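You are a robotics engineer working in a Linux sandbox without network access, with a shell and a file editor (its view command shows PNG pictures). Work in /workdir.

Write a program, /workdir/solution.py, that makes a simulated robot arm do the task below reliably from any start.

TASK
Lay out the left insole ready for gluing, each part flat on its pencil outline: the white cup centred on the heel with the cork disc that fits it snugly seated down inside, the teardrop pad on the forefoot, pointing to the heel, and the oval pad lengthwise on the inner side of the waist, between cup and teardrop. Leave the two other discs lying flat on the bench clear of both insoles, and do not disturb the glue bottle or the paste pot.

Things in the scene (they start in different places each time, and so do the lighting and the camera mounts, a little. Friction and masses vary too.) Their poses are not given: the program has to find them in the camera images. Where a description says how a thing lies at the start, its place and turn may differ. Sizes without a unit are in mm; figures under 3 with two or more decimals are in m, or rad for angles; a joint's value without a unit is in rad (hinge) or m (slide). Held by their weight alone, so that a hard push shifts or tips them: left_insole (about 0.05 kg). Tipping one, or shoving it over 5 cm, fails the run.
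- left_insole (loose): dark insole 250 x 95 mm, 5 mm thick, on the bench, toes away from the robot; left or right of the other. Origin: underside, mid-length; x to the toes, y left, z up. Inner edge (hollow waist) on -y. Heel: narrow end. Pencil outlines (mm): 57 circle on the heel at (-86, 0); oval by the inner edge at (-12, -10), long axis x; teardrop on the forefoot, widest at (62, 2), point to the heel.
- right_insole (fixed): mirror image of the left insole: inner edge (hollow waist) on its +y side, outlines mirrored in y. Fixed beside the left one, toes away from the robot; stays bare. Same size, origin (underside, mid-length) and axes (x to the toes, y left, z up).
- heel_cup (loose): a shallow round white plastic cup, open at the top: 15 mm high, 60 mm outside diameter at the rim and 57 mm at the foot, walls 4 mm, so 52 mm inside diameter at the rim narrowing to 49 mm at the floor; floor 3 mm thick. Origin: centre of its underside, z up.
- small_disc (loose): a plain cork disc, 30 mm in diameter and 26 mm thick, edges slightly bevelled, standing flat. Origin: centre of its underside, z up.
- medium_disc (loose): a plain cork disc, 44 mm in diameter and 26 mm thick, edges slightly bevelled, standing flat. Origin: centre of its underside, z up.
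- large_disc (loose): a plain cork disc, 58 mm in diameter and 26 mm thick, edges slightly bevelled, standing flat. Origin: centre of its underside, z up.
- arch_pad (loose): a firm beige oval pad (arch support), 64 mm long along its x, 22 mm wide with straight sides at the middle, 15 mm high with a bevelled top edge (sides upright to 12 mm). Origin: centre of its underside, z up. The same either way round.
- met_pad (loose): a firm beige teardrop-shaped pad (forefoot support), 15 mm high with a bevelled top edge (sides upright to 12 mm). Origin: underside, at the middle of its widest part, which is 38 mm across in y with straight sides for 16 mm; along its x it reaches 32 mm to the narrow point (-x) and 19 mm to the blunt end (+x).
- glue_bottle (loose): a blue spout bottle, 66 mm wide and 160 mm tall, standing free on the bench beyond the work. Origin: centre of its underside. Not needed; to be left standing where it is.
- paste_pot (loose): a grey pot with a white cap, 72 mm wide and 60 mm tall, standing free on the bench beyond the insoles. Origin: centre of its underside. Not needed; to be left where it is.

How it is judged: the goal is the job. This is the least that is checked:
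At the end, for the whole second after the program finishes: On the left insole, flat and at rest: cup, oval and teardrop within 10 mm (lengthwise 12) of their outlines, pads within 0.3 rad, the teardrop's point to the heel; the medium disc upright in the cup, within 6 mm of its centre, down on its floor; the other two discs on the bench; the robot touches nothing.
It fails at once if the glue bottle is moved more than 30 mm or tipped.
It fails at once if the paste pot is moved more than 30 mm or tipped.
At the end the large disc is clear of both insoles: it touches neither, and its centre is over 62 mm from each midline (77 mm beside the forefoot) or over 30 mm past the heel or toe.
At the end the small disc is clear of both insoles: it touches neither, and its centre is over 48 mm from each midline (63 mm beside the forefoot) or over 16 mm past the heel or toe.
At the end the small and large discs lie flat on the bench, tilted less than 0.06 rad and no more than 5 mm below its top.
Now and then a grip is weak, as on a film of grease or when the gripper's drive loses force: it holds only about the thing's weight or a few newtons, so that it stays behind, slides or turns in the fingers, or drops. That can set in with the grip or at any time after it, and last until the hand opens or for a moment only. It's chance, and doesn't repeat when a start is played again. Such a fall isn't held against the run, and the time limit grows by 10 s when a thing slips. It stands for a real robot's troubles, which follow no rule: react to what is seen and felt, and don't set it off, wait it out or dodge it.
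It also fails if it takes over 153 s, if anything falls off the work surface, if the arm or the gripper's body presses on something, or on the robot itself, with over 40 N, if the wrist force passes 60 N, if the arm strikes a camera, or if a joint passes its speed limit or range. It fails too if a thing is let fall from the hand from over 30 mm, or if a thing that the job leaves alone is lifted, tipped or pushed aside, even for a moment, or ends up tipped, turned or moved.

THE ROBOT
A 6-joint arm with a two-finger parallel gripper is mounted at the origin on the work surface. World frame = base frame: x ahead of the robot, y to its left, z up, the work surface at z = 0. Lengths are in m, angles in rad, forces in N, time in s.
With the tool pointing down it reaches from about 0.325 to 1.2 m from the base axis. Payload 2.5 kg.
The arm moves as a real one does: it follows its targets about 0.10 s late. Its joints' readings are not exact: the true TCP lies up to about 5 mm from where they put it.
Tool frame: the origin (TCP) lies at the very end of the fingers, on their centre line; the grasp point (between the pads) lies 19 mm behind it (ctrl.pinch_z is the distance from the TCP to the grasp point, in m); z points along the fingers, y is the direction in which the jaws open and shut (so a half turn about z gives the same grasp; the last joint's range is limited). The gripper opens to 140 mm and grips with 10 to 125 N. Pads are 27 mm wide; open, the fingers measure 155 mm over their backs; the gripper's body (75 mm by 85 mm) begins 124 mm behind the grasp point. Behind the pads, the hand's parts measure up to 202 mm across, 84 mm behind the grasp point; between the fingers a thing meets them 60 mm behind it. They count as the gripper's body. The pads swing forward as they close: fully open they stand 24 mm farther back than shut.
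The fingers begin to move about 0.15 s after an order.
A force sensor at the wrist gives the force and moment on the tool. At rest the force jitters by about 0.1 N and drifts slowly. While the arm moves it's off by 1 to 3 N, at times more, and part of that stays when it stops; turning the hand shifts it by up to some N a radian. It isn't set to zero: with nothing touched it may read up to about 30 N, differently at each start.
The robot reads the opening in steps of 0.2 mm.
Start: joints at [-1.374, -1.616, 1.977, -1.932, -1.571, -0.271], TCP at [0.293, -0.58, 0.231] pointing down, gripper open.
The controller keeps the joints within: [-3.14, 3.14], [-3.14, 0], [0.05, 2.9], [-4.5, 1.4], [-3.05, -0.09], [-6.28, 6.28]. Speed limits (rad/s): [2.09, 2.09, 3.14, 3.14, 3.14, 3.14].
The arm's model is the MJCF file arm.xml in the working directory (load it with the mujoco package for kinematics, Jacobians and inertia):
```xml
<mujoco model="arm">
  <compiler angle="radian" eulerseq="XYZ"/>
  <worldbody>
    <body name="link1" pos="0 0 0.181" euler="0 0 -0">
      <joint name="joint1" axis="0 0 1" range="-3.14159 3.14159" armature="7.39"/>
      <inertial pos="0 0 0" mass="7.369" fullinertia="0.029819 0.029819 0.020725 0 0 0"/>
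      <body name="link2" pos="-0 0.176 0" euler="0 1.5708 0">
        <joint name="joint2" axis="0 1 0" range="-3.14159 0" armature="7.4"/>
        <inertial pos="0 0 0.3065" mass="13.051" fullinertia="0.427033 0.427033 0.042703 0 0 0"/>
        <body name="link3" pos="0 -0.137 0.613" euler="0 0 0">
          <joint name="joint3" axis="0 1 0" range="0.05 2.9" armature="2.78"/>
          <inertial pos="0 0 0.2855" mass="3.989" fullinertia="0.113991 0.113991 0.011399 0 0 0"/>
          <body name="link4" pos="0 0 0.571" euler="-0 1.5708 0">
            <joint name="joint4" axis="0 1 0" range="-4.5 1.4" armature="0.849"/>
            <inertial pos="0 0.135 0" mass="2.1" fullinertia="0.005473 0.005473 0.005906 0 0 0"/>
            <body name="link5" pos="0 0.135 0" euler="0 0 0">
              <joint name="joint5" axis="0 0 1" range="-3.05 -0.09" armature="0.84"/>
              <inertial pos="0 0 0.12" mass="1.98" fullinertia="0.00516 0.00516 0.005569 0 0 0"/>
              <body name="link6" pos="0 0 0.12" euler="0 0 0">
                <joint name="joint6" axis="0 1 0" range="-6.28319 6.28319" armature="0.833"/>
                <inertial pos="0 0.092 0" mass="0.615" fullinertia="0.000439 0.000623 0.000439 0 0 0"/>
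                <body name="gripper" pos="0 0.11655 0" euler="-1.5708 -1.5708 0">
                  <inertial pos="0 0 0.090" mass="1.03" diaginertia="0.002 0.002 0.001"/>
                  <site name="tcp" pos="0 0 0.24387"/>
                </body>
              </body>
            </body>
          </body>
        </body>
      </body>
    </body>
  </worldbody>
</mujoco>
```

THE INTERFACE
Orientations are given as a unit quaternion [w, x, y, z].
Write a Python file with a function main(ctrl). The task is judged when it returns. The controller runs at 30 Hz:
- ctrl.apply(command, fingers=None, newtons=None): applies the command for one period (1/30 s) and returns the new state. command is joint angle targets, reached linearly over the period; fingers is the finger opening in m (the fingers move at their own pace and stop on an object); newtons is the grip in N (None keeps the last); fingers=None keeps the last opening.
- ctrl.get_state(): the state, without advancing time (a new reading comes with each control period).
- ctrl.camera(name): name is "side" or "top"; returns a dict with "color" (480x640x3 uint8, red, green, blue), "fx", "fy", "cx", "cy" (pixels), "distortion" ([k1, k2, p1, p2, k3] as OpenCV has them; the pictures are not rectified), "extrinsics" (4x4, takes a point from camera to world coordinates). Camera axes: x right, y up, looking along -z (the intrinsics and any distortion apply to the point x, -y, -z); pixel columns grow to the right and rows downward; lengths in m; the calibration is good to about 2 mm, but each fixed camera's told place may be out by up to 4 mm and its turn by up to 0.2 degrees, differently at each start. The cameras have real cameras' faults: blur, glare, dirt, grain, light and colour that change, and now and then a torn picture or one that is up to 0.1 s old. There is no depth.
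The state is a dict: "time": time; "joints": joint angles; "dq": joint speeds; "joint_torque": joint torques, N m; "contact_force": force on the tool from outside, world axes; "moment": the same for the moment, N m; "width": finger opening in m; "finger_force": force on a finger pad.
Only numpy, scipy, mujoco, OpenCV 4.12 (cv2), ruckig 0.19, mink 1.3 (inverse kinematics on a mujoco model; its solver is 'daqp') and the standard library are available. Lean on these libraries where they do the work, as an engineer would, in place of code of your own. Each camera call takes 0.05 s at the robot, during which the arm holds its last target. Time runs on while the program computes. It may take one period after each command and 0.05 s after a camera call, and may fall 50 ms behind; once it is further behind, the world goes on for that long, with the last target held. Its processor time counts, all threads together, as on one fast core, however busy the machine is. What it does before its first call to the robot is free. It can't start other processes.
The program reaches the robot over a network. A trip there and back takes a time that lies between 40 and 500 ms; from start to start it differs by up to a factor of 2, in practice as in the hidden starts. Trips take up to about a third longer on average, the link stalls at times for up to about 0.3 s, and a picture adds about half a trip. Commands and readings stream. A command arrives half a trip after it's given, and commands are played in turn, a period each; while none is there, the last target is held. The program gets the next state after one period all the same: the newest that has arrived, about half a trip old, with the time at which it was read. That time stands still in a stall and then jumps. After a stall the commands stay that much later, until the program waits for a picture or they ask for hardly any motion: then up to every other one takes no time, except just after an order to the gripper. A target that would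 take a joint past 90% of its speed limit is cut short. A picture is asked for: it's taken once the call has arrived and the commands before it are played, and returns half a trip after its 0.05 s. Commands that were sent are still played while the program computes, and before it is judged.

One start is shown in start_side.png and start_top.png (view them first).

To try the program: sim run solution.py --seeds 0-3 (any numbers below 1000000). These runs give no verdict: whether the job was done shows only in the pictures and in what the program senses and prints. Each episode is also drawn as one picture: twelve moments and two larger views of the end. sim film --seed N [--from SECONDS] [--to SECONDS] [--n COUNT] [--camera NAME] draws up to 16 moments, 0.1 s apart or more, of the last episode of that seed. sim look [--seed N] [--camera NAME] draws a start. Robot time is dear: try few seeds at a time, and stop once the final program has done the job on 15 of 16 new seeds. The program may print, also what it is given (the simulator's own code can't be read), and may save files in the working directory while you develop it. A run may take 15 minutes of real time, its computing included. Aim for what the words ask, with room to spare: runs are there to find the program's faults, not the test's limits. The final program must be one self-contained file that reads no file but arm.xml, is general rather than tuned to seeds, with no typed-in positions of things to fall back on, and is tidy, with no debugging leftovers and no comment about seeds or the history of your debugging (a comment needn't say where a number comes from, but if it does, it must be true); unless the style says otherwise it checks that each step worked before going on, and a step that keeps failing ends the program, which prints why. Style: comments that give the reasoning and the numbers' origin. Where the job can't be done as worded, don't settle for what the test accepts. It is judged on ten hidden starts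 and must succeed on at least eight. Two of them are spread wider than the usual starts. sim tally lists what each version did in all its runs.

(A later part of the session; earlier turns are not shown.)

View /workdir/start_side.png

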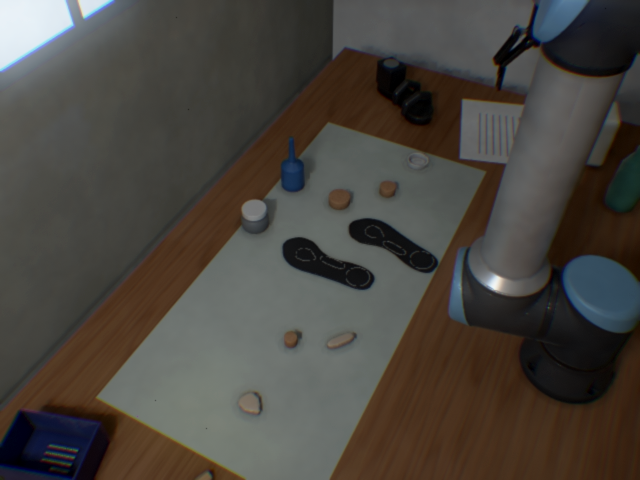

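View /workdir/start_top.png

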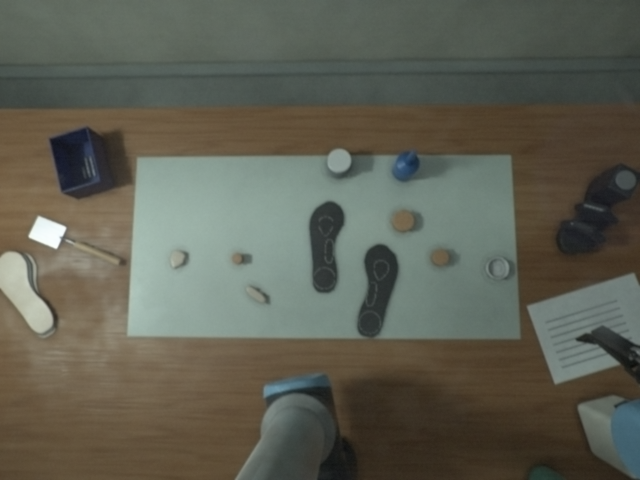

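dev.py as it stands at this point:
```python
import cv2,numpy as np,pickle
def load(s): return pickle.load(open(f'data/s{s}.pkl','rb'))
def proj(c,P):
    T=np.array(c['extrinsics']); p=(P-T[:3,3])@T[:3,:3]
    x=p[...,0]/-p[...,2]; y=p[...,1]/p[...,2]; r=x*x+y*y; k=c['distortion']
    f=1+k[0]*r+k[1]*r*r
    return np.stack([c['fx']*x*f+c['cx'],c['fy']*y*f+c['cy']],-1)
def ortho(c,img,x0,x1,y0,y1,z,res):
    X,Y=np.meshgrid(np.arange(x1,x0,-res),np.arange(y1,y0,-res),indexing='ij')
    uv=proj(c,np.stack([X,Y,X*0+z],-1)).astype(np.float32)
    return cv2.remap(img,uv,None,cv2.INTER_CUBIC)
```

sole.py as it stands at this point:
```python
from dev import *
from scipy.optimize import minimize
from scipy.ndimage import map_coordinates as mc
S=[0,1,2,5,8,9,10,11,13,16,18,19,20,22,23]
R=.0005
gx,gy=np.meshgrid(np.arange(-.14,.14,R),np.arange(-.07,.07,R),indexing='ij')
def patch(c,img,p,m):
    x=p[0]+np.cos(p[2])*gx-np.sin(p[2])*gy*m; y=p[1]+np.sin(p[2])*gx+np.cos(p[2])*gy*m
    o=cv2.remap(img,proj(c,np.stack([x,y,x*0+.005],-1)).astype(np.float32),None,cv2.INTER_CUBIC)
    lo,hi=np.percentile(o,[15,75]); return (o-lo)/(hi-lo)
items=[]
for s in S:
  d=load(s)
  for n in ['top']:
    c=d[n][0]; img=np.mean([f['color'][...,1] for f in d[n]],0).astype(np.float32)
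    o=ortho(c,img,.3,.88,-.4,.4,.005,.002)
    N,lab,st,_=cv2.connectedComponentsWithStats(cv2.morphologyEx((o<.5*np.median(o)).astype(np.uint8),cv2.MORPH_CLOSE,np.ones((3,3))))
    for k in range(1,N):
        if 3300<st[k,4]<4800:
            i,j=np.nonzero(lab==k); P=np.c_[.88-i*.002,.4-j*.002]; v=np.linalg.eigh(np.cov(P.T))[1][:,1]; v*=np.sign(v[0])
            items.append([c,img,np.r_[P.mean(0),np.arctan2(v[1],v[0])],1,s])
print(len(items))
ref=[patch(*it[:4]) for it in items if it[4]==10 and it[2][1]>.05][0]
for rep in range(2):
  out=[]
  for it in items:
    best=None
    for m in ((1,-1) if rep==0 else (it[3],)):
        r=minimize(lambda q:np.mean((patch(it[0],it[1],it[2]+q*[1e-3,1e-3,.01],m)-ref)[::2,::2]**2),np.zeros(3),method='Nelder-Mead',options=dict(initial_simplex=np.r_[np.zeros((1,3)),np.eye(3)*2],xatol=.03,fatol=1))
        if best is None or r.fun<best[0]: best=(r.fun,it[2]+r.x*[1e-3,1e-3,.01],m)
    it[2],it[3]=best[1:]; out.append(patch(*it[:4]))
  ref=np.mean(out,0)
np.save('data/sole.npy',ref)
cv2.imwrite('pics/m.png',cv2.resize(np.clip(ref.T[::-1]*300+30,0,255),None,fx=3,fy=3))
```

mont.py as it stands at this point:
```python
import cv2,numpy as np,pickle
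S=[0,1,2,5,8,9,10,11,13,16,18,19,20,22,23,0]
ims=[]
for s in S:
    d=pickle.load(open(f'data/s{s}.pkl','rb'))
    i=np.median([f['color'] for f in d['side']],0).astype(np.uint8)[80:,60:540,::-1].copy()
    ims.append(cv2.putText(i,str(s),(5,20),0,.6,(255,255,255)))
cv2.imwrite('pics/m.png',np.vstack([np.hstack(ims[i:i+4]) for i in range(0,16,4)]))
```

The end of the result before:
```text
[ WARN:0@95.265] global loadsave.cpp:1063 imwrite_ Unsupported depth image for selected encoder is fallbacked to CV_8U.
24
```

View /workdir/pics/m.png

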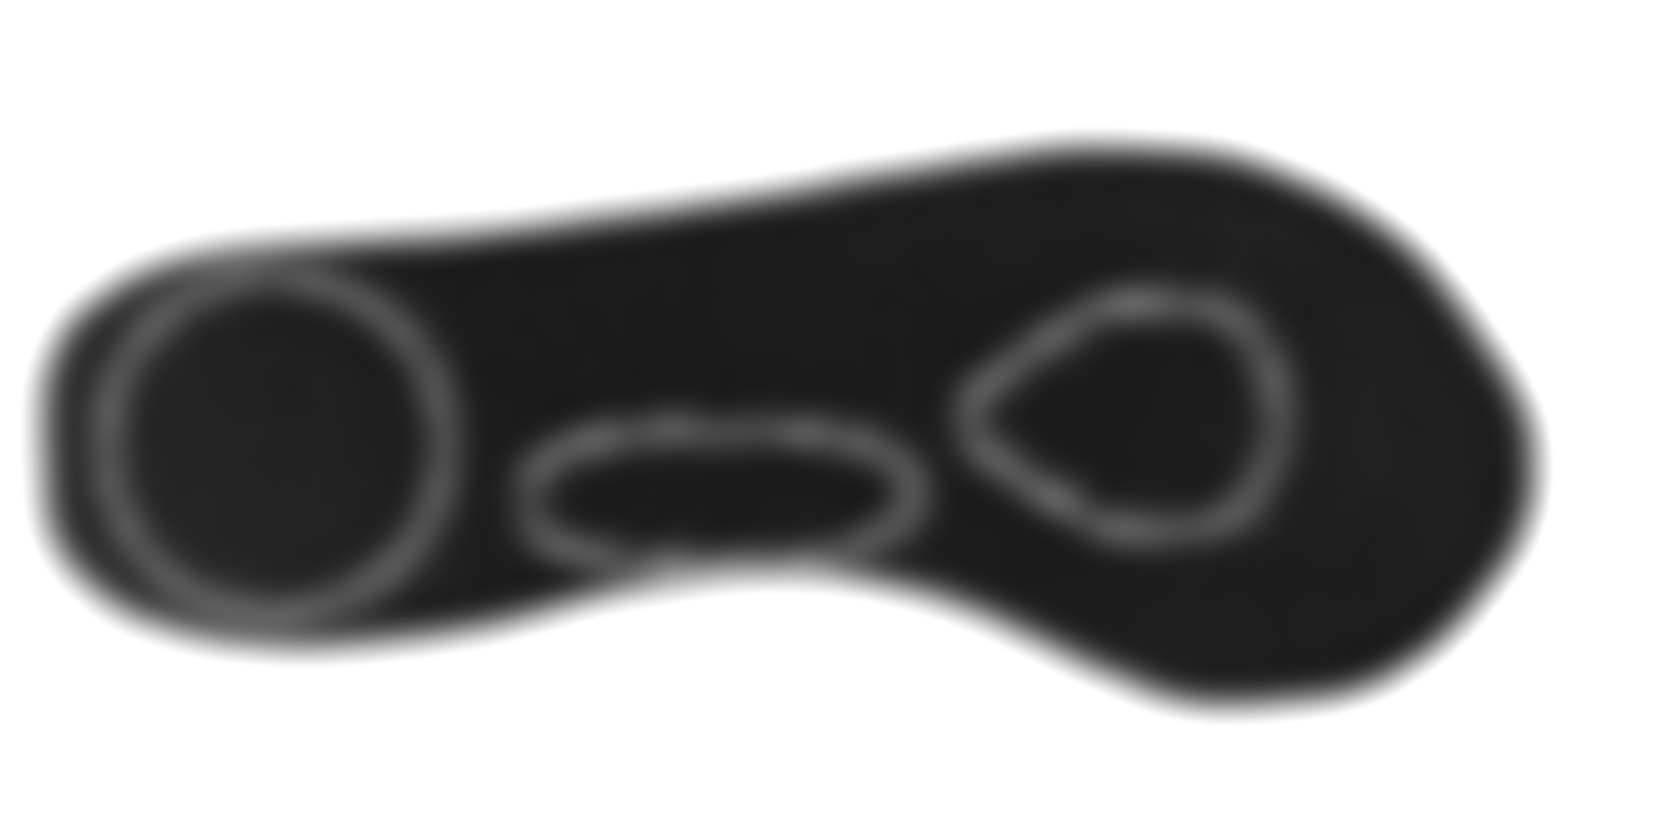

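```bash
cd /workdir; python - <<'E'
from dev import *
ref=np.load('data/sole.npy'); im=cv2.resize(ref.T[::-1],None,fx=3,fy=3)
c=max(cv2.findContours((im<.47).astype(np.uint8),0,1)[0],key=len)
p=cv2.approxPolyDP(c,2.6,True)[:,0].astype(float)
q=np.c_[p[:,0]-275,443-p[:,1]]/6; a=.0165
q=q@np.array([[np.cos(a),-np.sin(a)],[np.sin(a),np.cos(a)]])+[-86,0]
print(len(q),q.min(0),q.max(0)); print([tuple(np.round(x*2).tolist()[i]/2 for i in (0,1)) for x in q])
for s in (0,1,5,10,11,19):
  d=load(s); o=[]
  for n in d:
    img=np.mean([f['color'] for f in d[n]],0).astype(np.float32); hp=img-cv2.GaussianBlur(img,(0,0),2)
    for ch in (0,2):
      ks=np.arange(-.006,.0061,.0005)
      o.append(round(ks[np.argmax([np.corrcoef(cv2.warpAffine(hp[...,ch],cv2.getRotationMatrix2D((319.5,239.5),0,1+k),(640,480),flags=cv2.INTER_LANCZOS4).ravel(),hp[...,1].ravel())[0,1] for k in ks])],4))
  print(s,o)
E
cat > probe.py <<'E'
import numpy as np, mujoco, pickle
m=mujoco.MjModel.from_xml_path('arm.xml'); d=mujoco.MjData(m)
def fk(q):
    d.qpos[:]=q; mujoco.mj_kinematics(m,d); mujoco.mj_comPos(m,d); return d.site_xpos[0].copy(), d.site_xmat[0].reshape(3,3).copy()
def ik(q,p,R):
    q=q.copy(); J=np.zeros((6,6))
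    for i in range(6):
        P,M=fk(q); mujoco.mj_jacSite(m,d,J[:3],J[3:],0)
        q+=np.linalg.solve(J,np.r_[p-P,.5*np.cross(M.T,R.T).sum(0)])
    return q
def main(ctrl):
    q=ctrl.get_state()['joints']; p,R=fk(q); print(p,R); log=[]
    def st(P,**k):
        nonlocal q,p
        p=np.array(P); q=ik(q,p,R); s=ctrl.apply(q,**k); log.append(np.r_[s['time'],p,fk(s['joints'])[0],s['contact_force'],s['width'],s['finger_force']]); return s
    def mv(P,n,**k):
        a=p.copy()
        for u in np.linspace(0,1,n): s=st(a+(np.array(P)-a)*u**3*(10-15*u+6*u*u),**k)
        return s
    mv([.42,0,.23],60,fingers=0.0,newtons=15)
    for w,z in ((0,.007),(.08,.001)):
        mv([.42,0,.02],40,fingers=w); mv([.42,0,z],15); f=mv(p,15)['contact_force'][2]
        for i in range(200):
            s=st(p-[0,0,.0001])
            if s['contact_force'][2]-f>4: break
        mv(p,20)
    mv([.42,0,.05],20)
    np.save('data/probe.npy',log)
E
sim run probe.py --seeds 0; python -c "
import numpy as np
np.set_printoptions(suppress=True,precision=2,linewidth=150,threshold=99999)
l=np.load('data/probe.npy'); l[:,1:7]*=1000; l[:,10]*=1000; print(l[::4])"
```

```text
42 [-125.07058934  -46.68613848] [124.11605938  47.45065773]
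[(124.0, -5.0), (123.0, 2.0), (119.5, 9.0), (108.5, 25.0), (101.5, 32.0), (92.5, 38.0), (79.0, 44.0), (70.0, 46.5), (59.0, 47.5), (41.5, 47.0), (-6.5, 40.0), (-42.5, 36.0), (-85.5, 33.5), (-100.5, 31.5), (-111.5, 27.5), (-117.0, 23.5), (-120.0, 20.5), (-124.0, 14.0), (-125.0, 6.0), (-124.5, -10.5), (-122.5, -17.5), (-118.0, -23.0), (-113.0, -27.0), (-108.5, -29.5), (-102.0, -31.5), (-85.0, -34.0), (-68.5, -34.0), (-48.5, -31.0), (-19.0, -23.5), (-10.0, -23.0), (2.5, -23.0), (19.5, -26.5), (26.5, -29.0), (58.5, -44.0), (69.0, -46.5), (76.5, -46.5), (91.0, -45.5), (99.0, -42.5), (106.0, -38.0), (113.0, -31.5), (120.0, -22.0), (123.5, -13.5)]
0 [np.float64(0.0), np.float64(0.0), np.float64(-0.005), np.float64(0.0055)]
1 [np.float64(0.0), np.float64(0.0), np.float64(-0.005), np.float64(0.006)]
5 [np.float64(0.0), np.float64(0.0), np.float64(-0.0055), np.float64(0.006)]
10 [np.float64(0.0), np.float64(0.0), np.float64(-0.0045), np.float64(0.0055)]
11 [np.float64(0.0), np.float64(0.0), np.float64(-0.005), np.float64(0.006)]
19 [np.float64(0.0), np.float64(0.0), np.float64(-0.005), np.float64(0.006)]
seed 0: stopped at 6.54 s: the force at the wrist passed 60 N (6.54 s)
  peaks (forces smoothed over 0.04 s; joint_speed as a share of its limit): {'wrist_N': 61.42, 'joint_speed': 0.51}
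  printed:
    [ 0.29309614 -0.5801803   0.23120541] [[ 4.50925972e-01 -8.92561352e-01 -7.80737576e-06]
     [-8.92561352e-01 -4.50925972e-01  3.80613338e-06]
     [-6.91775606e-06  5.25227747e-06 -1.00000000e+00]]
seed 0 drawn, picture: /workdir/pics/film_16_0.png
1 run
Traceback (most recent call last):
  File "<string>", line 4, in <module>
    l=np.load('data/probe.npy'); l[:,1:7]*=1000; l[:,10]*=1000; print(l[::4])
FileNotFoundError: [Errno 2] No such file or directory: 'data/probe.npy'
```

```bash
cd /workdir; python - <<'E'
s=open('probe.py').read()
s=s.replace("log=[]","log=open('data/probe.txt','w',buffering=1)").replace("log.append(np.r_[","print(*np.r_[").replace("s['finger_force']]);","s['finger_force']],file=log);")
s=s.replace("((0,.007),(.08,.001))","((.13,-.0145),(.08,-.002),(0,.0035))").replace(".0001]",".00004]").replace("    np.save('data/probe.npy',log)\n","").replace("fingers=0.0,","fingers=0.13,").replace("-f>4","-f>2.5")
open('probe.py','w').write(s)
E
sim run probe.py --seeds 0; python -c "
import numpy as np
np.set_printoptions(suppress=True,precision=2,linewidth=150,threshold=99999)
l=np.loadtxt('data/probe.txt'); l[:,1:7]*=1000; l[:,10]*=1000; print(l[40::4][:,[0,3,4,5,6,7,8,9,10,11]])"
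```

```text
seed 0: ran (19.42 s)
  peaks (forces smoothed over 0.04 s; joint_speed as a share of its limit): {'wrist_N': 39.41, 'joint_speed': 0.51}
  printed:
    [ 0.29309614 -0.5801803   0.23120541] [[ 4.50925972e-01 -8.92561352e-01 -7.80737576e-06]
     [-8.92561352e-01 -4.50925972e-01  3.80613338e-06]
     [-6.91775606e-06  5.25227747e-06 -1.00000000e+00]]
seed 0 drawn, picture: /workdir/pics/film_17_0.png
1 run
[[   1.26  230.23  358.25 -286.89  230.91    2.7     6.48  -10.89  130.      0.  ]
 [   1.4   230.13  375.09 -210.26  230.66    3.39    8.16  -11.21  130.      0.  ]
 [   1.51  230.06  386.95 -155.79  230.54    4.12    7.64  -11.24  130.      0.  ]
 [   1.66  230.02  400.76  -91.1   230.3     3.86    7.46  -10.07  130.      0.  ]
 [   1.76  230.    407.94  -57.14  230.19    3.3     8.08  -11.3   130.      0.  ]
 [   1.89  230.    414.73  -24.84  230.11    4.2     7.75  -10.57  130.      0.  ]
 [   2.02  228.07  418.46   -7.1   230.04    3.67    7.61  -10.98  130.      0.  ]
 [   2.2   216.99  419.9    -0.34  230.      3.07    6.64  -10.81  130.      0.  ]
 [   2.32  193.58  420.01   -0.01  229.87    3.17    6.59  -10.45  130.      0.  ]
 [   2.45  159.58  420.18   -0.07  226.4     3.16    6.73   -9.95  130.      0.  ]
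 [   2.59  119.95  420.34   -0.14  211.93    2.81    6.31   -9.55  130.      0.  ]
 [   2.73   81.15  420.48   -0.21  183.97    3.76    6.99  -10.78  130.      0.  ]
 [   2.83   49.43  420.51   -0.22  159.95    3.1     6.9   -10.06  130.      0.  ]
 [   2.97   29.11  420.46   -0.2   118.24    3.6     6.74  -10.22  130.      0.  ]
 [   3.12   20.85  420.22   -0.09   75.64    3.64    6.5   -11.79  130.      0.  ]
 [   3.25   20.    419.92    0.03   45.9     3.31    6.22  -11.53  130.      0.  ]
 [   3.34   15.01  419.75    0.1    32.08    3.34    5.93  -12.1   130.      0.  ]
 [   3.49   -1.81  419.69    0.12   21.46    3.19    6.73  -11.48  130.      0.  ]
 [   3.66  -13.7   420.1    -0.04   18.48    3.31    6.29  -10.12  130.      0.  ]
 [   3.74  -14.5   420.28   -0.11   13.91    3.13    6.19   -9.61  130.      0.  ]
 [   3.93  -14.5   420.05   -0.03   -7.58    2.89    6.7   -12.18  130.      0.  ]
 [   4.07  -14.5   419.71    0.11  -14.04    3.22    6.54  -10.79  130.      0.  ]
 [   4.2   -14.5   419.93    0.03  -14.52    3.31    6.54  -10.65  130.      0.  ]
 [   4.32  -14.62  419.99    0.    -14.51    3.36    6.64  -10.72  130.      0.  ]
 [   4.46  -14.78  420.      0.    -14.5     3.3     6.5   -10.65  130.      0.  ]
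 [   4.58  -14.94  420.     -0.    -14.53    3.28    6.56  -10.76  130.      0.  ]
 [   4.72  -15.1   420.     -0.    -14.7     3.41    6.54  -10.76  130.      0.  ]
 [   4.86  -15.26  420.     -0.    -14.86    3.23    6.48  -10.77  130.      0.  ]
 [   4.95  -15.42  420.      0.    -14.97    3.34    6.59  -10.76  130.      0.  ]
 [   5.13  -15.58  420.      0.    -15.19    3.16    6.39  -10.77  130.      0.  ]
 [   5.25  -15.74  420.      0.    -15.35    3.15    6.22  -10.66  130.      0.  ]
 [   5.4   -15.9   420.     -0.    -15.52    3.19    6.59  -10.81  130.      0.  ]
 [   5.53  -16.06  420.     -0.    -15.65    3.25    6.34  -10.65  130.      0.  ]
 [   5.67  -16.22  420.      0.    -15.83    3.28    6.45  -10.5   130.      0.  ]
 [   5.77  -16.38  420.     -0.    -15.92    3.33    6.43  -10.76  130.      0.  ]
 [   5.93  -16.54  420.     -0.    -16.12    3.37    6.61  -10.69  130.      0.  ]
 [   6.06  -16.7   420.     -0.    -16.31    3.31    6.47  -10.62  130.      0.  ]
 [   6.2   -16.86  420.      0.    -16.49    3.28    6.51  -10.63  130.      0.  ]
 [   6.33  -17.02  420.     -0.    -16.65    3.32    6.44  -10.71  130.      0.  ]
 [   6.42  -17.18  420.      0.    -16.75    3.27    6.55  -10.79  130.      0.  ]
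 [   6.6   -17.34  420.      0.    -16.97    3.29    6.43  -10.64  130.      0.  ]
 [   6.72  -17.5   420.     -0.    -17.12    3.41    6.47  -10.56  130.      0.  ]
 [   6.84  -17.66  420.      0.    -17.25    3.25    6.56  -10.67  130.      0.  ]
 [   6.97  -17.82  420.02   -0.    -17.37    2.49    6.77   -9.16  130.      0.77]
 [   7.12  -17.9   420.13    0.    -17.48   -0.75    8.07   -2.32  130.      4.15]
 [   7.26  -17.9   420.21    0.01  -17.55   -3.39    8.87    2.54  130.      6.61]
 [   7.4   -17.9   420.28    0.01  -17.61   -5.43    9.51    6.77  130.      8.69]
 [   7.53  -17.9   420.29    0.02  -17.61   -5.73    9.54    7.05  130.      8.88]
 [   7.67  -17.9   420.29    0.02  -17.61   -5.68    9.6     6.9   130.      8.86]
 [   7.8   -17.89  420.29    0.02  -17.61   -5.61    9.63    7.02  130.      8.86]
 [   7.92  -17.25  420.29    0.02  -17.61   -5.75    9.73    7.06  130.      8.86]
 [   8.07  -14.71  420.29    0.02  -17.61   -5.72    9.56    7.04  130.      8.84]
 [   8.2    -9.95  421.02    0.18  -17.     -8.12   18.74   25.85  127.8    18.1 ]
 [   8.31   -3.46  421.39    0.22  -16.03    3.61   16.1    13.69  125.13   12.14]
 [   8.47    3.77  422.06   -0.63  -11.97    4.73   10.57   18.14  112.41   14.68]
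 [   8.58   10.55  422.27   -0.93   -7.23    5.08    6.91   13.63   94.2    11.45]
 [   8.73   15.82  420.22   -0.09   -1.13    3.49    6.61  -10.77   80.07    0.  ]
 [   8.87   18.92  420.02   -0.01    5.8     3.04    6.45  -11.04   80.07    0.  ]
 [   9.01   19.95  420.05   -0.02   12.51    3.33    6.4   -10.26   80.07    0.  ]
 [   9.11   19.93  420.07   -0.03   16.1     3.01    6.31  -10.55   80.07    0.  ]
 [   9.26   14.58  420.07   -0.03   19.19    3.23    6.39  -10.44   80.07    0.  ]
 [   9.4     3.42  420.08   -0.03   19.96    3.38    6.42  -10.51   80.07    0.  ]
 [   9.53   -1.93  420.2    -0.07   17.59    3.53    6.4   -10.09   80.07    0.  ]
 [   9.66   -2.    420.1    -0.05    9.43    3.36    6.01  -10.93   80.07    0.  ]
 [   9.8    -2.    419.93    0.02    0.92    3.27    6.54  -11.21   80.07    0.  ]
 [   9.93   -2.    419.86    0.05   -1.79    3.41    6.43  -10.87   80.07    0.  ]
 [  10.01   -2.    419.94    0.02   -2.      3.19    6.37  -10.54   80.07    0.  ]
 [  10.15   -2.16  419.99    0.     -2.01    3.3     6.37  -10.59   80.07    0.  ]
 [  10.32   -2.32  420.      0.     -2.      3.22    6.27  -10.56   80.07    0.  ]
 [  10.45   -2.48  420.     -0.     -2.08    3.26    6.45  -10.59   80.07    0.  ]
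 [  10.58   -2.64  420.      0.     -2.24    3.28    6.36  -10.56   80.07    0.  ]
 [  10.73   -2.8   420.      0.     -2.39    3.26    6.34  -10.68   80.07    0.  ]
 [  10.87   -2.96  420.     -0.     -2.58    3.26    6.4   -10.5    80.07    0.  ]
 [  10.97   -3.12  420.     -0.     -2.72    3.27    6.28  -10.47   80.07    0.  ]
 [  11.13   -3.28  420.     -0.     -2.91    3.28    6.25  -10.58   80.07    0.  ]
 [  11.26   -3.44  420.     -0.     -3.06    3.15    6.28  -10.54   80.07    0.  ]
 [  11.4    -3.6   420.      0.     -3.22    3.15    6.36  -10.45   80.07    0.  ]
 [  11.53   -3.76  420.     -0.     -3.37    3.14    6.36  -10.44   80.07    0.  ]
 [  11.67   -3.92  420.     -0.     -3.56    3.12    6.31  -10.5    80.07    0.  ]
 [  11.79   -4.08  420.      0.     -3.71    3.35    6.44  -10.83   80.07    0.  ]
 [  11.92   -4.24  420.     -0.     -3.81    3.29    6.47  -10.05   80.07    0.28]
 [  12.05   -4.32  420.09   -0.     -3.91    0.35    7.83   -4.18   80.07    3.28]
 [  12.19   -4.32  420.17    0.     -3.97   -2.17    8.9     1.27   80.07    5.96]
 [  12.3    -4.32  420.24    0.01   -4.03   -4.75    9.95    6.2    80.07    8.47]
 [  12.47   -4.32  420.25    0.01   -4.03   -5.06   10.04    6.77   80.07    8.68]
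 [  12.6    -4.32  420.26    0.01   -4.03   -4.88    9.89    6.73   80.07    8.66]
 [  12.73   -4.32  420.25    0.01   -4.03   -5.16    9.97    6.64   80.07    8.66]
 [  12.86   -3.9   420.25    0.01   -4.03   -5.07    9.92    6.63   80.07    8.65]
 [  12.98   -2.27  420.25    0.01   -4.03   -5.07    9.99    6.78   80.07    8.65]
 [  13.13    0.78  421.6     0.01   -3.1     3.62   15.79   15.74   73.79   13.08]
 [  13.27    4.95  422.06   -0.6    -1.71    4.8    12.1    15.02   64.37   11.17]
 [  13.4     9.59  422.32   -0.99    0.84    2.35    7.09   21.55   40.98   17.56]
 [  13.5    13.94  421.06   -0.4     2.53    2.43    6.91  -11.49    4.4     0.  ]
 [  13.66   17.32  420.     -0.      6.89    3.27    6.29  -10.77    0.      0.  ]
 [  13.78   19.31  420.01   -0.     10.89    3.24    6.37  -10.37    0.      0.  ]
 [  13.93   19.97  420.03   -0.01   15.63    3.03    6.4   -10.49    0.      0.  ]
 [  14.03   19.95  420.04   -0.02   17.81    3.11    6.64  -10.48    0.      0.  ]
 [  14.2    15.94  420.04   -0.02   19.69    3.36    6.55  -10.58    0.      0.  ]
 [  14.32    7.56  420.04   -0.01   19.95    3.33    6.54  -10.58    0.      0.  ]
 [  14.47    3.55  420.17   -0.06   17.26    3.58    6.4    -9.96    0.      0.  ]
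 [  14.59    3.5   420.11   -0.04   12.4     3.45    6.58  -10.37    0.      0.  ]
 [  14.7     3.5   419.99   -0.      6.76    3.31    6.46  -11.19    0.      0.  ]
 [  14.81    3.5   419.87    0.04    3.96    3.46    6.62  -10.69    0.      0.  ]
 [  14.98    3.5   419.97    0.01    3.49    3.27    6.47  -10.61    0.      0.  ]
 [  15.1     3.34  419.99    0.      3.49    3.42    6.51  -10.56    0.      0.  ]
 [  15.25    3.18  420.     -0.      3.5     3.3     6.47  -10.46    0.      0.  ]
 [  15.4     3.02  420.01   -0.      3.4     3.3     6.42  -10.54    0.      0.  ]
 [  15.48    2.86  420.     -0.      3.28    3.17    6.47  -10.53    0.      0.  ]
 [  15.67    2.7   420.     -0.      3.08    3.34    6.38  -10.67    0.      0.  ]
 [  15.77    2.54  420.      0.      2.96    3.41    6.32  -10.51    0.      0.  ]
 [  15.93    2.38  420.     -0.      2.77    3.35    6.47  -10.75    0.      0.  ]
 [  16.07    2.22  420.      0.      2.65    3.38    6.36  -10.65    0.      0.  ]
 [  16.18    2.06  420.     -0.      2.51    3.26    6.46  -10.52    0.      0.  ]
 [  16.32    1.9   420.      0.      2.31    3.2     6.52  -10.57    0.      0.  ]
 [  16.4     1.74  420.      0.      2.21    3.11    6.38  -10.58    0.      0.  ]
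 [  16.59    1.66  420.06   -0.01    2.05   -0.73    8.43   -1.58    0.      4.54]
 [  16.7     1.66  420.09   -0.01    2.03   -2.73    9.41    2.58    0.      6.59]
 [  16.86    1.66  420.15   -0.02    1.98   -7.7    11.58   13.13    0.     11.83]
 [  17.01    1.66  420.16   -0.02    1.98   -7.93   11.64   13.32    0.     11.95]
 [  17.12    1.66  420.16   -0.02    1.98   -7.92   11.54   13.24    0.     11.93]
 [  17.23    1.73  420.16   -0.02    1.98   -7.94   11.52   13.27    0.     11.92]
 [  17.39    7.36  420.16   -0.02    1.98   -7.84   11.52   13.3     0.     11.92]
 [  17.53   23.45  420.15   -0.02    2.     -6.32   10.95    9.05    0.      9.98]
 [  17.67   41.08  419.82    0.08    4.56    2.9     6.65  -11.64    0.      0.  ]
 [  17.81   49.52  419.77    0.09   14.22    3.21    6.28  -11.66    0.      0.  ]]
```

```bash
cd /workdir; cat > p1.py <<'E'
"""Lay out the left insole: cup and cork disc on the heel, oval at the waist, teardrop in front.

Seeing: the known outline of each thing is matched against the edges in both cameras.
Accuracy: the cameras and the joint readings are each out by some mm, more than the 2.5 mm of
play between disc and cup. So the bench's height is found by touch, and the cup, once centred
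in the hand and set down, serves as the mark that ties the cameras to the arm.
Checking: after every move the arm stands back and looks. Whatever is not on its outline,
after a slip for instance, is picked up from where it is seen and laid again.

Lengths are in m unless marked. A pose is (x, y, yaw) on the bench.
"""
from dataclasses import dataclass

import cv2
import mink
import mujoco
import numpy as np
import ruckig
from scipy.optimize import minimize

MM = 1e-3
cv2.setNumThreads(1)  # all threads are charged to the clock, so more of them gain nothing


class Failure(Exception):
    """The job cannot go on."""


class Retry(Exception):
    """A step went wrong, but can be tried again after a fresh look."""


# ------------------------------------------------------------------------------------ shapes

def unit(angle):
    return np.array([np.cos(angle), np.sin(angle)])


def wrap(angle, period=2 * np.pi):
    return (angle + period / 2) % period - period / 2


def turned(points, angle):
    return np.asarray(points) @ np.array([unit(angle), unit(angle + np.pi / 2)])


def placed(points, pose):
    return turned(points, pose[2]) + pose[:2]


def gap(points, polygon):
    """Least distance from the points to the polygon; negative if one is inside."""
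    contour = np.float32(polygon / MM)
    return -MM * max(cv2.pointPolygonTest(contour, tuple(p), True)
                     for p in np.atleast_2d(points) / MM)


def circle(diameter):
    return unit(np.linspace(0, 2 * np.pi, 48, endpoint=False)).T * diameter / 2


def mirrored(half):
    return half + [(x, -y) for x, y in half[::-1]]


class Shape:
    """An upright prism, from its anticlockwise corners and its height in mm.

    `period` is the turn after which it looks the same (0 if round). `warmth` is the range of
    its colour (see View), as measured in trial pictures and widened to allow for glare.
    """

    def __init__(self, name, corners, height, period=0.0, warmth=(-1.0, 1.0), samples=48):
        self.name, self.height, self.period, self.warmth = name, height * MM, period, warmth
        ring = np.vstack([corners, corners[:1]]) * MM
        run = np.r_[0, np.cumsum(np.linalg.norm(np.diff(ring, axis=0), axis=1))]
        at = np.linspace(0, run[-1], samples, endpoint=False)
        self.points = np.column_stack([np.interp(at, run, axis) for axis in ring.T])
        along = np.roll(self.points, -1, 0) - np.roll(self.points, 1, 0)
        self.normals = turned(along / np.linalg.norm(along, axis=1)[:, None], -np.pi / 2)
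        self.width = np.ptp(ring[:, 1])


# The insole's edge and the pads' curves were traced from an average of rectified top pictures
# of the insoles, in the frame that puts the pencil outlines at their stated places.
INSOLE_EDGE = [
    (124, -5), (123, 2), (119.5, 9), (108.5, 25), (101.5, 32), (92.5, 38), (79, 44), (70, 46.5),
    (59, 47.5), (41.5, 47), (-6.5, 40), (-42.5, 36), (-85.5, 33.5), (-100.5, 31.5),
    (-111.5, 27.5), (-120, 20.5), (-124, 14), (-125, 6), (-124.5, -10.5), (-122.5, -17.5),
    (-118, -23), (-108.5, -29.5), (-102, -31.5), (-85, -34), (-68.5, -34), (-48.5, -31),
    (-19, -23.5), (2.5, -23), (19.5, -26.5), (26.5, -29), (58.5, -44), (69, -46.5),
    (91, -45.5), (99, -42.5), (106, -38), (113, -31.5), (120, -22), (123.5, -13.5)]
LEFT = Shape("left insole", INSOLE_EDGE, 5, 2 * np.pi, samples=160)
RIGHT = Shape("right insole", [(x, -y) for x, y in INSOLE_EDGE[::-1]], 5, 2 * np.pi, samples=160)
WHITE, BEIGE, CORK = (-0.03, 0.09), (0.06, 0.24), (0.24, 0.70)
CUP = Shape("cup", circle(60), 15, warmth=WHITE)
DISC = Shape("medium disc", circle(44), 26, warmth=CORK)  # the snug one for a 49 mm floor
SMALL = Shape("small disc", circle(30), 26, warmth=CORK)
LARGE = Shape("large disc", circle(58), 26, warmth=CORK)
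OVAL = Shape("oval pad", mirrored([(32, 2.5), (27, 7), (20, 10), (11, 11), (-11, 11), (-20, 10),
                                   (-27, 7), (-32, 2.5)]), 15, np.pi, BEIGE)
TEAR = Shape("teardrop pad", mirrored([(19, 3), (17, 10), (13.5, 16), (8, 19), (-8, 19),
                                       (-20, 12), (-30, 4.5), (-32, 1.5)]), 15, 2 * np.pi, BEIGE)
POT = Shape("paste pot", circle(72), 60, warmth=WHITE)
BOTTLE = Shape("glue bottle", circle(66), 160)
CUP_FLOOR = 3 * MM

# Where each part belongs in the left insole's frame, in the order of laying.
OUTLINES = {CUP: (-0.086, 0.0), DISC: (-0.086, 0.0), TEAR: (0.062, 0.002), OVAL: (-0.012, -0.010)}


@dataclass
class Sighting:
    shape: Shape
    pose: np.ndarray
    base: float = 0.0  # height of the underside
    score: float = 1.0  # how well the pictures bear it out, at most 1

    @property
    def xy(self):
        return self.pose[:2]

    @property
    def polygon(self):
        return placed(self.shape.points, self.pose)


# ------------------------------------------------------------------------------------ seeing

# The searched stretch of bench, in cells a little finer than the cameras' 2.7 mm pixels.
CELL = 2 * MM
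GRID = np.stack(np.meshgrid(np.arange(0.22, 0.98, CELL), np.arange(-0.66, 0.66, CELL),
                            indexing="ij"), axis=-1).astype(np.float32)
FAINT_EDGE = 0.012  # change per cell that counts as half an edge; a few times the grain
MIN_SCORE = 0.30


def without_fringes(image):
    """Undo the lens's colour fringing: rescale red and blue until their edges lie on green's."""
    height, width = image.shape[:2]

    def zoomed(plane, scale):
        matrix = cv2.getRotationMatrix2D((width / 2 - 0.5, height / 2 - 0.5), 0, scale)
        return cv2.warpAffine(plane, matrix, (width, height), borderMode=cv2.BORDER_REPLICATE)

    planes = list(cv2.split(image))
    detail = cv2.split(image - cv2.blur(image, (7, 7)))
    for c in (0, 2):
        scale = max(np.linspace(0.9925, 1.0075, 7),
                    key=lambda s: np.sum(zoomed(detail[c], s) * detail[1]))
        planes[c] = zoomed(planes[c], scale)
    return cv2.merge(planes)


class View:
    """One camera's picture, redrawn on the plane of the bench as brightness and warmth.

    Warmth is red's excess over green and blue, with the mat as neutral. It shows cork and
    beige whatever the lamp's colour, and takes hardly any notice of shadows.
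    """

    def __init__(self, shots, shift=(0.0, 0.0)):
        self.shift = np.array(shift)  # how far this camera's idea of a place is from the mean
        shot = shots[0]
        # The median of three pictures drops a torn one and tames grain and flicker.
        a, b, c = (s["color"] for s in shots)
        image = np.maximum(np.minimum(a, b), np.minimum(np.maximum(a, b), c))
        to_world = np.asarray(shot["extrinsics"])
        self.eye = to_world[:3, 3]
        lens = np.array([[shot["fx"], 0, shot["cx"]], [0, shot["fy"], shot["cy"]], [0, 0, 1]])
        cell_to_ray = np.diag([1, -1, -1]) @ to_world[:3, :3].T @ np.column_stack(
            [(0, CELL, 0), (CELL, 0, 0), np.r_[GRID[0, 0], 0] - self.eye])
        maps = cv2.initUndistortRectifyMap(lens, np.asarray(shot["distortion"]), np.eye(3),
                                           np.linalg.inv(cell_to_ray), GRID.shape[1::-1],
                                           cv2.CV_32FC1)
        rgb = cv2.remap(without_fringes(np.float32(image)), *maps, cv2.INTER_CUBIC,
                        borderMode=cv2.BORDER_REPLICATE)
        rows, cols = GRID.shape[:2]  # the middle of the bench is mostly bare mat
        rgb /= np.median(rgb[rows // 4:-rows // 4:4, cols // 4:-cols // 4:4], axis=(0, 1))
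        light = cv2.cvtColor(rgb, cv2.COLOR_RGB2GRAY)
        red = rgb[..., 0] - (rgb[..., 1] + rgb[..., 2]) / 2
        self.warmth = red / np.maximum(light, 0.05)
        # Edges are taken relative to the brightest thing nearby, so shade doesn't weaken them.
        level = cv2.blur(cv2.dilate(cv2.blur(light, (5, 5)), np.ones((41, 41))), (31, 31))
        self.light = light / level
        self.slopes = cv2.merge([cv2.Sobel(plane, -1, *order, scale=1 / 8) / level
                                 for plane in (light, 2 * red) for order in ((0, 1), (1, 0))])

    def sample(self, layer, points, z):
        """The layer where this camera sees the points that lie at height z."""
        eye = self.eye
        on_bench = eye[:2] + (points + self.shift - eye[:2]) * (eye[2] / (eye[2] - z))
        cells = np.float32((on_bench - GRID[0, 0])[..., ::-1] / CELL)
        values = cv2.remap(layer, cells.reshape(-1, *cells.shape[-2:]), None, cv2.INTER_LINEAR)
        return values.reshape(points.shape[:-1] + layer.shape[2:])

    def edges(self, points, normals, z):
        """Strength of the edges that run square to the normals, less that of crossing ones."""
        slopes = self.sample(self.slopes, points, z).reshape(-1, 2, 2)
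        total = np.sum(slopes ** 2, axis=(1, 2)) + 1e-12
        across = np.sum(np.einsum("pcd,pd->pc", slopes, normals) ** 2, axis=1)
        return (2 * across - total) / np.sqrt(total)

    def evidence(self, shape, pose, base):
        """For each point of the outline, the contrast that speaks for the shape lying there."""
        points, normals = placed(shape.points, pose), turned(shape.normals, pose[2])
        top = base + shape.height
        if shape is CUP:
            # White hardly differs from the mat, but the 4 mm rim is a bright line between
            # two shaded walls.
            outer, rim, inner = self.sample(
                self.light, np.stack([points + d * MM * normals for d in (2.5, -2, -6.5)]), top)
            return np.r_[rim - outer, rim - inner] / 2
        if shape is POT:  # its cap, slightly narrower than the pot, is what stands out
            return self.edges(points - 3 * MM * normals, normals, top)
        # The silhouette follows the foot of the walls that face the camera and the bevelled
        # top of the others.
        facing = np.sum((self.eye[:2] - points) * normals, axis=1, keepdims=True) > 0
        if shape in (LEFT, RIGHT):  # dark inside, which tells its edge from a part's
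            slopes = self.sample(self.slopes, points, np.where(facing, base, top))
            return np.maximum(np.sum(slopes[:, :2] * normals, axis=1), 0)
        return self.edges(points, normals, np.where(facing, base + MM, top - 2 * MM))


def tint_match(views, shape, points, z):
    """1 where the colour suits the shape, falling to 0 outside its range."""
    warmth = np.mean([v.sample(v.warmth, points, z) for v in views], axis=0)
    return np.exp(-((warmth - np.clip(warmth, *shape.warmth)) / 0.04) ** 2)


def fit(views, shape, guess, base=0.0):
    """Slide and turn the outline from the guess onto the nearest edges, and score the result."""
    reach = np.abs(shape.points).max()
    axes = np.diag([MM, MM, MM / reach])[:3 if shape.period else 2]  # each moves it by 1 mm

    def evidence(step):
        return np.concatenate([v.evidence(shape, guess + step @ axes, base) for v in views])

    def cost(step):  # the root keeps one strong edge, such as a shadow's, from deciding
        found = evidence(step)
        return -np.mean(found / np.sqrt(np.abs(found) + FAINT_EDGE))

    simplex = 2.5 * np.eye(len(axes) + 1, len(axes), -1)
    step = minimize(cost, simplex[0], method="Nelder-Mead",
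                    options=dict(initial_simplex=simplex, xatol=0.15, fatol=1.0, maxfev=120)).x
    pose, found = guess + step @ axes, evidence(step)
    score = np.mean(found / (np.abs(found) + FAINT_EDGE))
    face = placed(shape.points * 0.6, pose)
    return Sighting(shape, pose, base,
                    score * tint_match(views, shape, face, base + shape.height).mean())


def search(views, shape, count=4):
    """The best few fits of the shape anywhere on the bench, best first."""
    # Edge directions are correlated as doubled angles, so that it doesn't matter whether the
    # thing is lighter or darker than the mat, wood or insole behind it.
    field = 0
    for view in views:
        slopes = view.sample(view.slopes, GRID, shape.height)
        doubled = np.sum((slopes[..., ::2] + 1j * slopes[..., 1::2]) ** 2, axis=-1)
        field = field + doubled / (np.abs(doubled) + FAINT_EDGE ** 2)
    insole = shape in (LEFT, RIGHT)
    stride = 3 if insole else 1  # a big shape can be sought on a coarser grid
    grid = GRID[::stride, ::stride]
    planes = [cv2.GaussianBlur(np.float32(p), (0, 0), 0.7 * stride)[::stride, ::stride]
              for p in (field.real, field.imag)]
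    # The insoles' toes point away from the robot; the pads may lie any way round.
    yaws = np.arange(-1.3, 1.3, 0.07) if insole else np.arange(0, shape.period or 0.1, np.pi / 12)
    half = int(np.linalg.norm(shape.points, axis=1).max() / (CELL * stride)) + 2
    best, best_yaw = np.zeros(grid.shape[:2]), np.zeros(grid.shape[:2])
    for yaw in yaws:
        kernel = np.zeros((2 * half + 1, 2 * half + 1), np.complex64)
        cells = np.rint(turned(shape.points, yaw) / (CELL * stride)).astype(int) + half
        np.add.at(kernel, tuple(cells.T), (turned(shape.normals, yaw) @ [1, 1j]) ** 2)
        match = cv2.filter2D(planes[0], -1, kernel.real) + cv2.filter2D(planes[1], -1, kernel.imag)
        best_yaw[match > best] = yaw
        best = np.maximum(best, match)
    best *= tint_match(views, shape, grid, shape.height)
    guesses = []
    for _ in range(count):
        peak = np.unravel_index(np.argmax(best), best.shape)
        guesses.append(np.r_[grid[peak], best_yaw[peak]])
        cv2.circle(best, peak[::-1], 12, 0, -1)
    return sorted((fit(views, shape, guess) for guess in guesses), key=lambda s: -s.score)


class Scene:
    """What lies where, in the mean of the two cameras' frames."""

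    def __init__(self, shots):
        self.views = views = [View(s) for s in shots]
        self.things = {}
        self._find_insoles()
        # Only the bottle is blue, and the two views of its body overlap where it stands.
        blue = np.all([v.sample(v.warmth, GRID, 0.04) < -0.3 for v in views], axis=0)
        blobs, labels, stats, _ = cv2.connectedComponentsWithStats(np.uint8(blue))
        spots = [GRID[labels == k].mean(axis=0) for k in range(1, blobs)
                 if stats[k, cv2.CC_STAT_AREA] * CELL ** 2 > 0.2 * BOTTLE.width ** 2]
        if not spots:
            raise Failure("the glue bottle can't be seen, so it can't be avoided")
        spot = min(spots, key=lambda p: np.linalg.norm(p - self[LEFT].xy))
        self.things[BOTTLE] = Sighting(BOTTLE, np.r_[spot, 0.0])
        self._find([POT, CUP, LARGE, DISC, SMALL, TEAR, OVAL])

    def __getitem__(self, shape):
        return self.things[shape]

    def _find_insoles(self):
        # The hollow waist makes each outline fit its own insole far better than the other.
        lefts, rights = search(self.views, LEFT, 2), search(self.views, RIGHT, 2)
        pairs = [(a, b) for a in lefts for b in rights
                 if gap(a.xy, b.polygon) > 0 and min(a.score, b.score) > MIN_SCORE]
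        if not pairs:
            raise Retry("the two insoles can't be made out")
        pair = max(pairs, key=lambda p: p[0].score + p[1].score)
        # Each camera's own fit shows how far the two disagree; they are met halfway.
        poses = np.array([[fit([v], s.shape, s.pose).pose for s in pair] for v in self.views])
        for view, error in zip(self.views, poses - poses.mean(axis=0)):
            view.shift = error[0, :2]
        for seen, pose in zip(pair, poses.mean(axis=0)):
            self.things[seen.shape] = fit(self.views, seen.shape, pose)

    def support(self, shape, xy):
        """Height of what a part rests on if it lies at xy."""
        base = LEFT.height * any(gap(xy, self[s].polygon) < 0 for s in (LEFT, RIGHT))
        cup = self.things.get(CUP)
        in_cup = shape is DISC and cup is not None and gap(xy, cup.polygon) < 0
        return base + CUP_FLOOR * in_cup

    def _refit(self, shape, pose):
        base, guesses = self.support(shape, pose[:2]), [pose]
        if shape is TEAR:
            # Blurred, its blunt corners can pass for its point, so it is tried all ways round
            # about its middle, 4 mm from the origin.
            middle = placed((-4 * MM, 0), pose)
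            guesses = [np.r_[middle + 4 * MM * unit(yaw), yaw]
                       for yaw in pose[2] + np.arange(8) * np.pi / 4]
        return max((fit(self.views, shape, g, base) for g in guesses), key=lambda s: s.score)

    def _find(self, shapes):
        """Search the bench for the shapes; the surest sightings claim their places first."""
        sightings = [seen for shape in shapes for seen in search(self.views, shape)]
        for seen in sorted(sightings, key=lambda s: -s.score):
            taken = any(gap(seen.xy, other.polygon) < 5 * MM for other in self.things.values()
                        if other.shape not in (LEFT, RIGHT)
                        and {seen.shape, other.shape} != {CUP, DISC})
            if seen.shape not in self.things and not taken and seen.score > MIN_SCORE / 2:
                seen = self._refit(seen.shape, seen.pose)
                if seen.score > MIN_SCORE:
                    self.things[seen.shape] = seen
        missing = [shape.name for shape in shapes if shape not in self.things]
        if missing:
            raise Retry("can't see lying flat: " + ", ".join(missing))
E
cat > tv.py <<'E'
import sys,time,pickle,importlib,os,numpy as np,cv2
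import dev
P=importlib.import_module(os.environ.get('MOD','p1'))
tiles=[]
for s in sys.argv[1:]:
    d=dev.load(s); t=time.process_time()
    sc=P.Scene.__new__(P.Scene)
    try: sc.__init__([d['top'][:3],d['side'][:3]])
    except (P.Retry,P.Failure) as e: print('FAIL',s,e)
    t=time.process_time()-t; o=f'{s:>3} {t:.1f}s sh{np.round(sc.views[0].shift*1e3,1)} '
    o+='L %.2f/%.2f '%(sc[P.LEFT].score,P.fit(sc.views,P.RIGHT,sc[P.LEFT].pose).score)
    row=[]
    for sh in (P.POT,P.CUP,P.LARGE,P.DISC,P.SMALL,P.TEAR,P.OVAL):
        c=P.search(sc.views,sh); g=sc.things.get(sh,c[0])
        alt=max([x.score for x in c if np.linalg.norm(x.xy-g.xy)>.01]+[0])
        a,b=[P.fit([v],sh,g.pose).pose for v in sc.views]
        w=np.mean([v.sample(v.warmth,P.placed(sh.points*.6,g.pose),sh.height) for v in sc.views])
        o+=f'|{sh.name[:3]} {g.score:.2f}/{alt:.2f} w{w:.2f} d{np.linalg.norm((a-b)[:2])*1e3:.0f}'
        if sh in (P.CUP,P.DISC,P.TEAR,P.OVAL):
            im=dev.ortho(d['top'][0],d['top'][0]['color'],*(g.xy[0]+sc.views[0].shift[0]+np.r_[-.048,.048]),*(g.xy[1]+sc.views[0].shift[1]+np.r_[-.048,.048]),sh.height-.002,.0006)[:160,:160].copy()
            for p in g.polygon: cv2.circle(im,tuple(np.rint(80-(p-g.xy)[::-1]/.0006).astype(int)),1,(255,0,0),-1)
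            row.append(cv2.putText(im,s,(2,14),0,.5,(0,0,255)))
    print(o); tiles.append(np.hstack(row))
while len(tiles)%3: tiles.append(tiles[0]*0)
cv2.imwrite('pics/m.png',np.vstack([np.hstack(tiles[i:i+3]) for i in range(0,len(tiles),3)])[...,::-1])
E
python tv.py 0 1 2 5 8 9 10 11 13 16 18 19 20 22 23
```

View /workdir/pics/m.png

```text
  0 3.3s sh[ 4.1 -1.1] L 0.91/0.59 |pas 0.88/0.43 w0.03 d2|cup 0.62/0.36 w0.03 d2|lar 0.88/0.49 w0.41 d2|med 0.87/0.78 w0.38 d1|sma 0.88/0.78 w0.35 d3|tea 0.80/0.59 w0.16 d2|ova 0.81/0.14 w0.14 d2
  1 3.0s sh[-0.7  3.1] L 0.93/0.61 |pas 0.90/0.39 w0.03 d2|cup 0.69/0.37 w0.01 d1|lar 0.75/0.62 w0.44 d2|med 0.88/0.63 w0.40 d2|sma 0.88/0.74 w0.37 d1|tea 0.79/0.65 w0.15 d3|ova 0.74/0.48 w0.12 d5
  2 3.4s sh[-1.5 -3. ] L 0.93/0.65 |pas 0.87/0.36 w0.03 d1|cup 0.66/0.36 w0.01 d2|lar 0.89/0.68 w0.43 d6|med 0.88/0.79 w0.42 d2|sma 0.87/0.80 w0.39 d3|tea 0.77/0.61 w0.14 d0|ova 0.76/0.43 w0.14 d5
  5 3.4s sh[-1.5 -0.6] L 0.92/0.61 |pas 0.84/0.35 w0.03 d2|cup 0.70/0.34 w0.01 d1|lar 0.88/0.37 w0.38 d6|med 0.67/0.75 w0.35 d6|sma 0.84/0.68 w0.31 d1|tea 0.80/0.53 w0.16 d2|ova 0.80/0.55 w0.14 d2
  8 3.3s sh[1.3 1.5] L 0.92/0.63 |pas 0.87/0.36 w0.05 d1|cup 0.69/0.37 w0.04 d1|lar 0.88/0.45 w0.36 d1|med 0.73/0.70 w0.37 d7|sma 0.86/0.70 w0.31 d4|tea 0.80/0.50 w0.15 d3|ova 0.78/0.52 w0.15 d2
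  9 3.2s sh[ 2.8 -4.9] L 0.92/0.62 |pas 0.82/0.34 w0.04 d2|cup 0.47/0.36 w0.02 d5|lar 0.82/0.42 w0.41 d2|med 0.86/0.69 w0.34 d2|sma 0.85/0.72 w0.29 d1|tea 0.73/0.63 w0.12 d6|ova 0.80/0.14 w0.13 d3
 10 3.3s sh[ 1.5 -4.2] L 0.92/0.63 |pas 0.86/0.38 w0.02 d2|cup 0.66/0.38 w0.02 d2|lar 0.87/0.46 w0.31 d2|med 0.78/0.71 w0.41 d2|sma 0.87/0.65 w0.35 d4|tea 0.82/0.54 w0.16 d2|ova 0.71/0.51 w0.10 d3
 11 3.3s sh[-4.2 -0.7] L 0.92/0.59 |pas 0.81/0.43 w0.04 d1|cup 0.65/0.39 w0.03 d0|lar 0.81/0.59 w0.30 d1|med 0.85/0.65 w0.32 d3|sma 0.84/0.70 w0.31 d3|tea 0.79/0.50 w0.13 d2|ova 0.70/0.36 w0.09 d6
 13 3.2s sh[ 2.6 -0.1] L 0.92/0.62 |pas 0.88/0.35 w0.03 d2|cup 0.66/0.30 w0.02 d1|lar 0.89/0.62 w0.44 d2|med 0.88/0.72 w0.41 d3|sma 0.88/0.62 w0.35 d1|tea 0.81/0.63 w0.15 d2|ova 0.81/0.50 w0.15 d3
 16 3.3s sh[-4.1  0.6] L 0.93/0.62 |pas 0.91/0.36 w0.03 d2|cup 0.68/0.34 w0.02 d1|lar 0.85/0.46 w0.28 d1|med 0.88/0.77 w0.39 d1|sma 0.87/0.78 w0.34 d3|tea 0.77/0.55 w0.16 d4|ova 0.69/0.36 w0.14 d7
 18 3.3s sh[ 0.2 -3.5] L 0.92/0.64 |pas 0.86/0.32 w0.04 d0|cup 0.69/0.36 w0.02 d1|lar 0.88/0.65 w0.37 d1|med 0.87/0.74 w0.37 d2|sma 0.87/0.75 w0.31 d2|tea 0.68/0.53 w0.10 d5|ova 0.68/0.52 w0.10 d7
 19 3.4s sh[-2.6  1.8] L 0.93/0.61 |pas 0.87/0.43 w0.02 d2|cup 0.64/0.36 w0.02 d3|lar 0.87/0.51 w0.39 d5|med 0.86/0.75 w0.37 d6|sma 0.87/0.77 w0.32 d1|tea 0.78/0.65 w0.15 d3|ova 0.80/0.41 w0.13 d3
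 20 2.8s sh[-2.7 -0.1] L 0.93/0.61 |pas 0.89/0.39 w0.03 d0|cup 0.73/0.32 w0.01 d1|lar 0.87/0.43 w0.43 d5|med 0.87/0.79 w0.42 d0|sma 0.86/0.76 w0.39 d3|tea 0.79/0.65 w0.15 d2|ova 0.79/0.22 w0.15 d3
 22 3.1s sh[ 0.7 -1.3] L 0.93/0.60 |pas 0.85/0.37 w0.02 d1|cup 0.76/0.33 w0.01 d1|lar 0.81/0.56 w0.41 d3|med 0.85/0.61 w0.41 d2|sma 0.87/0.63 w0.35 d2|tea 0.78/0.60 w0.15 d4|ova 0.79/0.30 w0.14 d3
 23 3.0s sh[ 1.6 -1.5] L 0.93/0.63 |pas 0.85/0.35 w0.05 d4|cup 0.45/0.38 w0.03 d4|lar 0.88/0.67 w0.39 d3|med 0.88/0.78 w0.36 d1|sma 0.83/0.81 w0.32 d2|tea 0.78/0.59 w0.15 d4|ova 0.79/0.52 w0.14 d3
```

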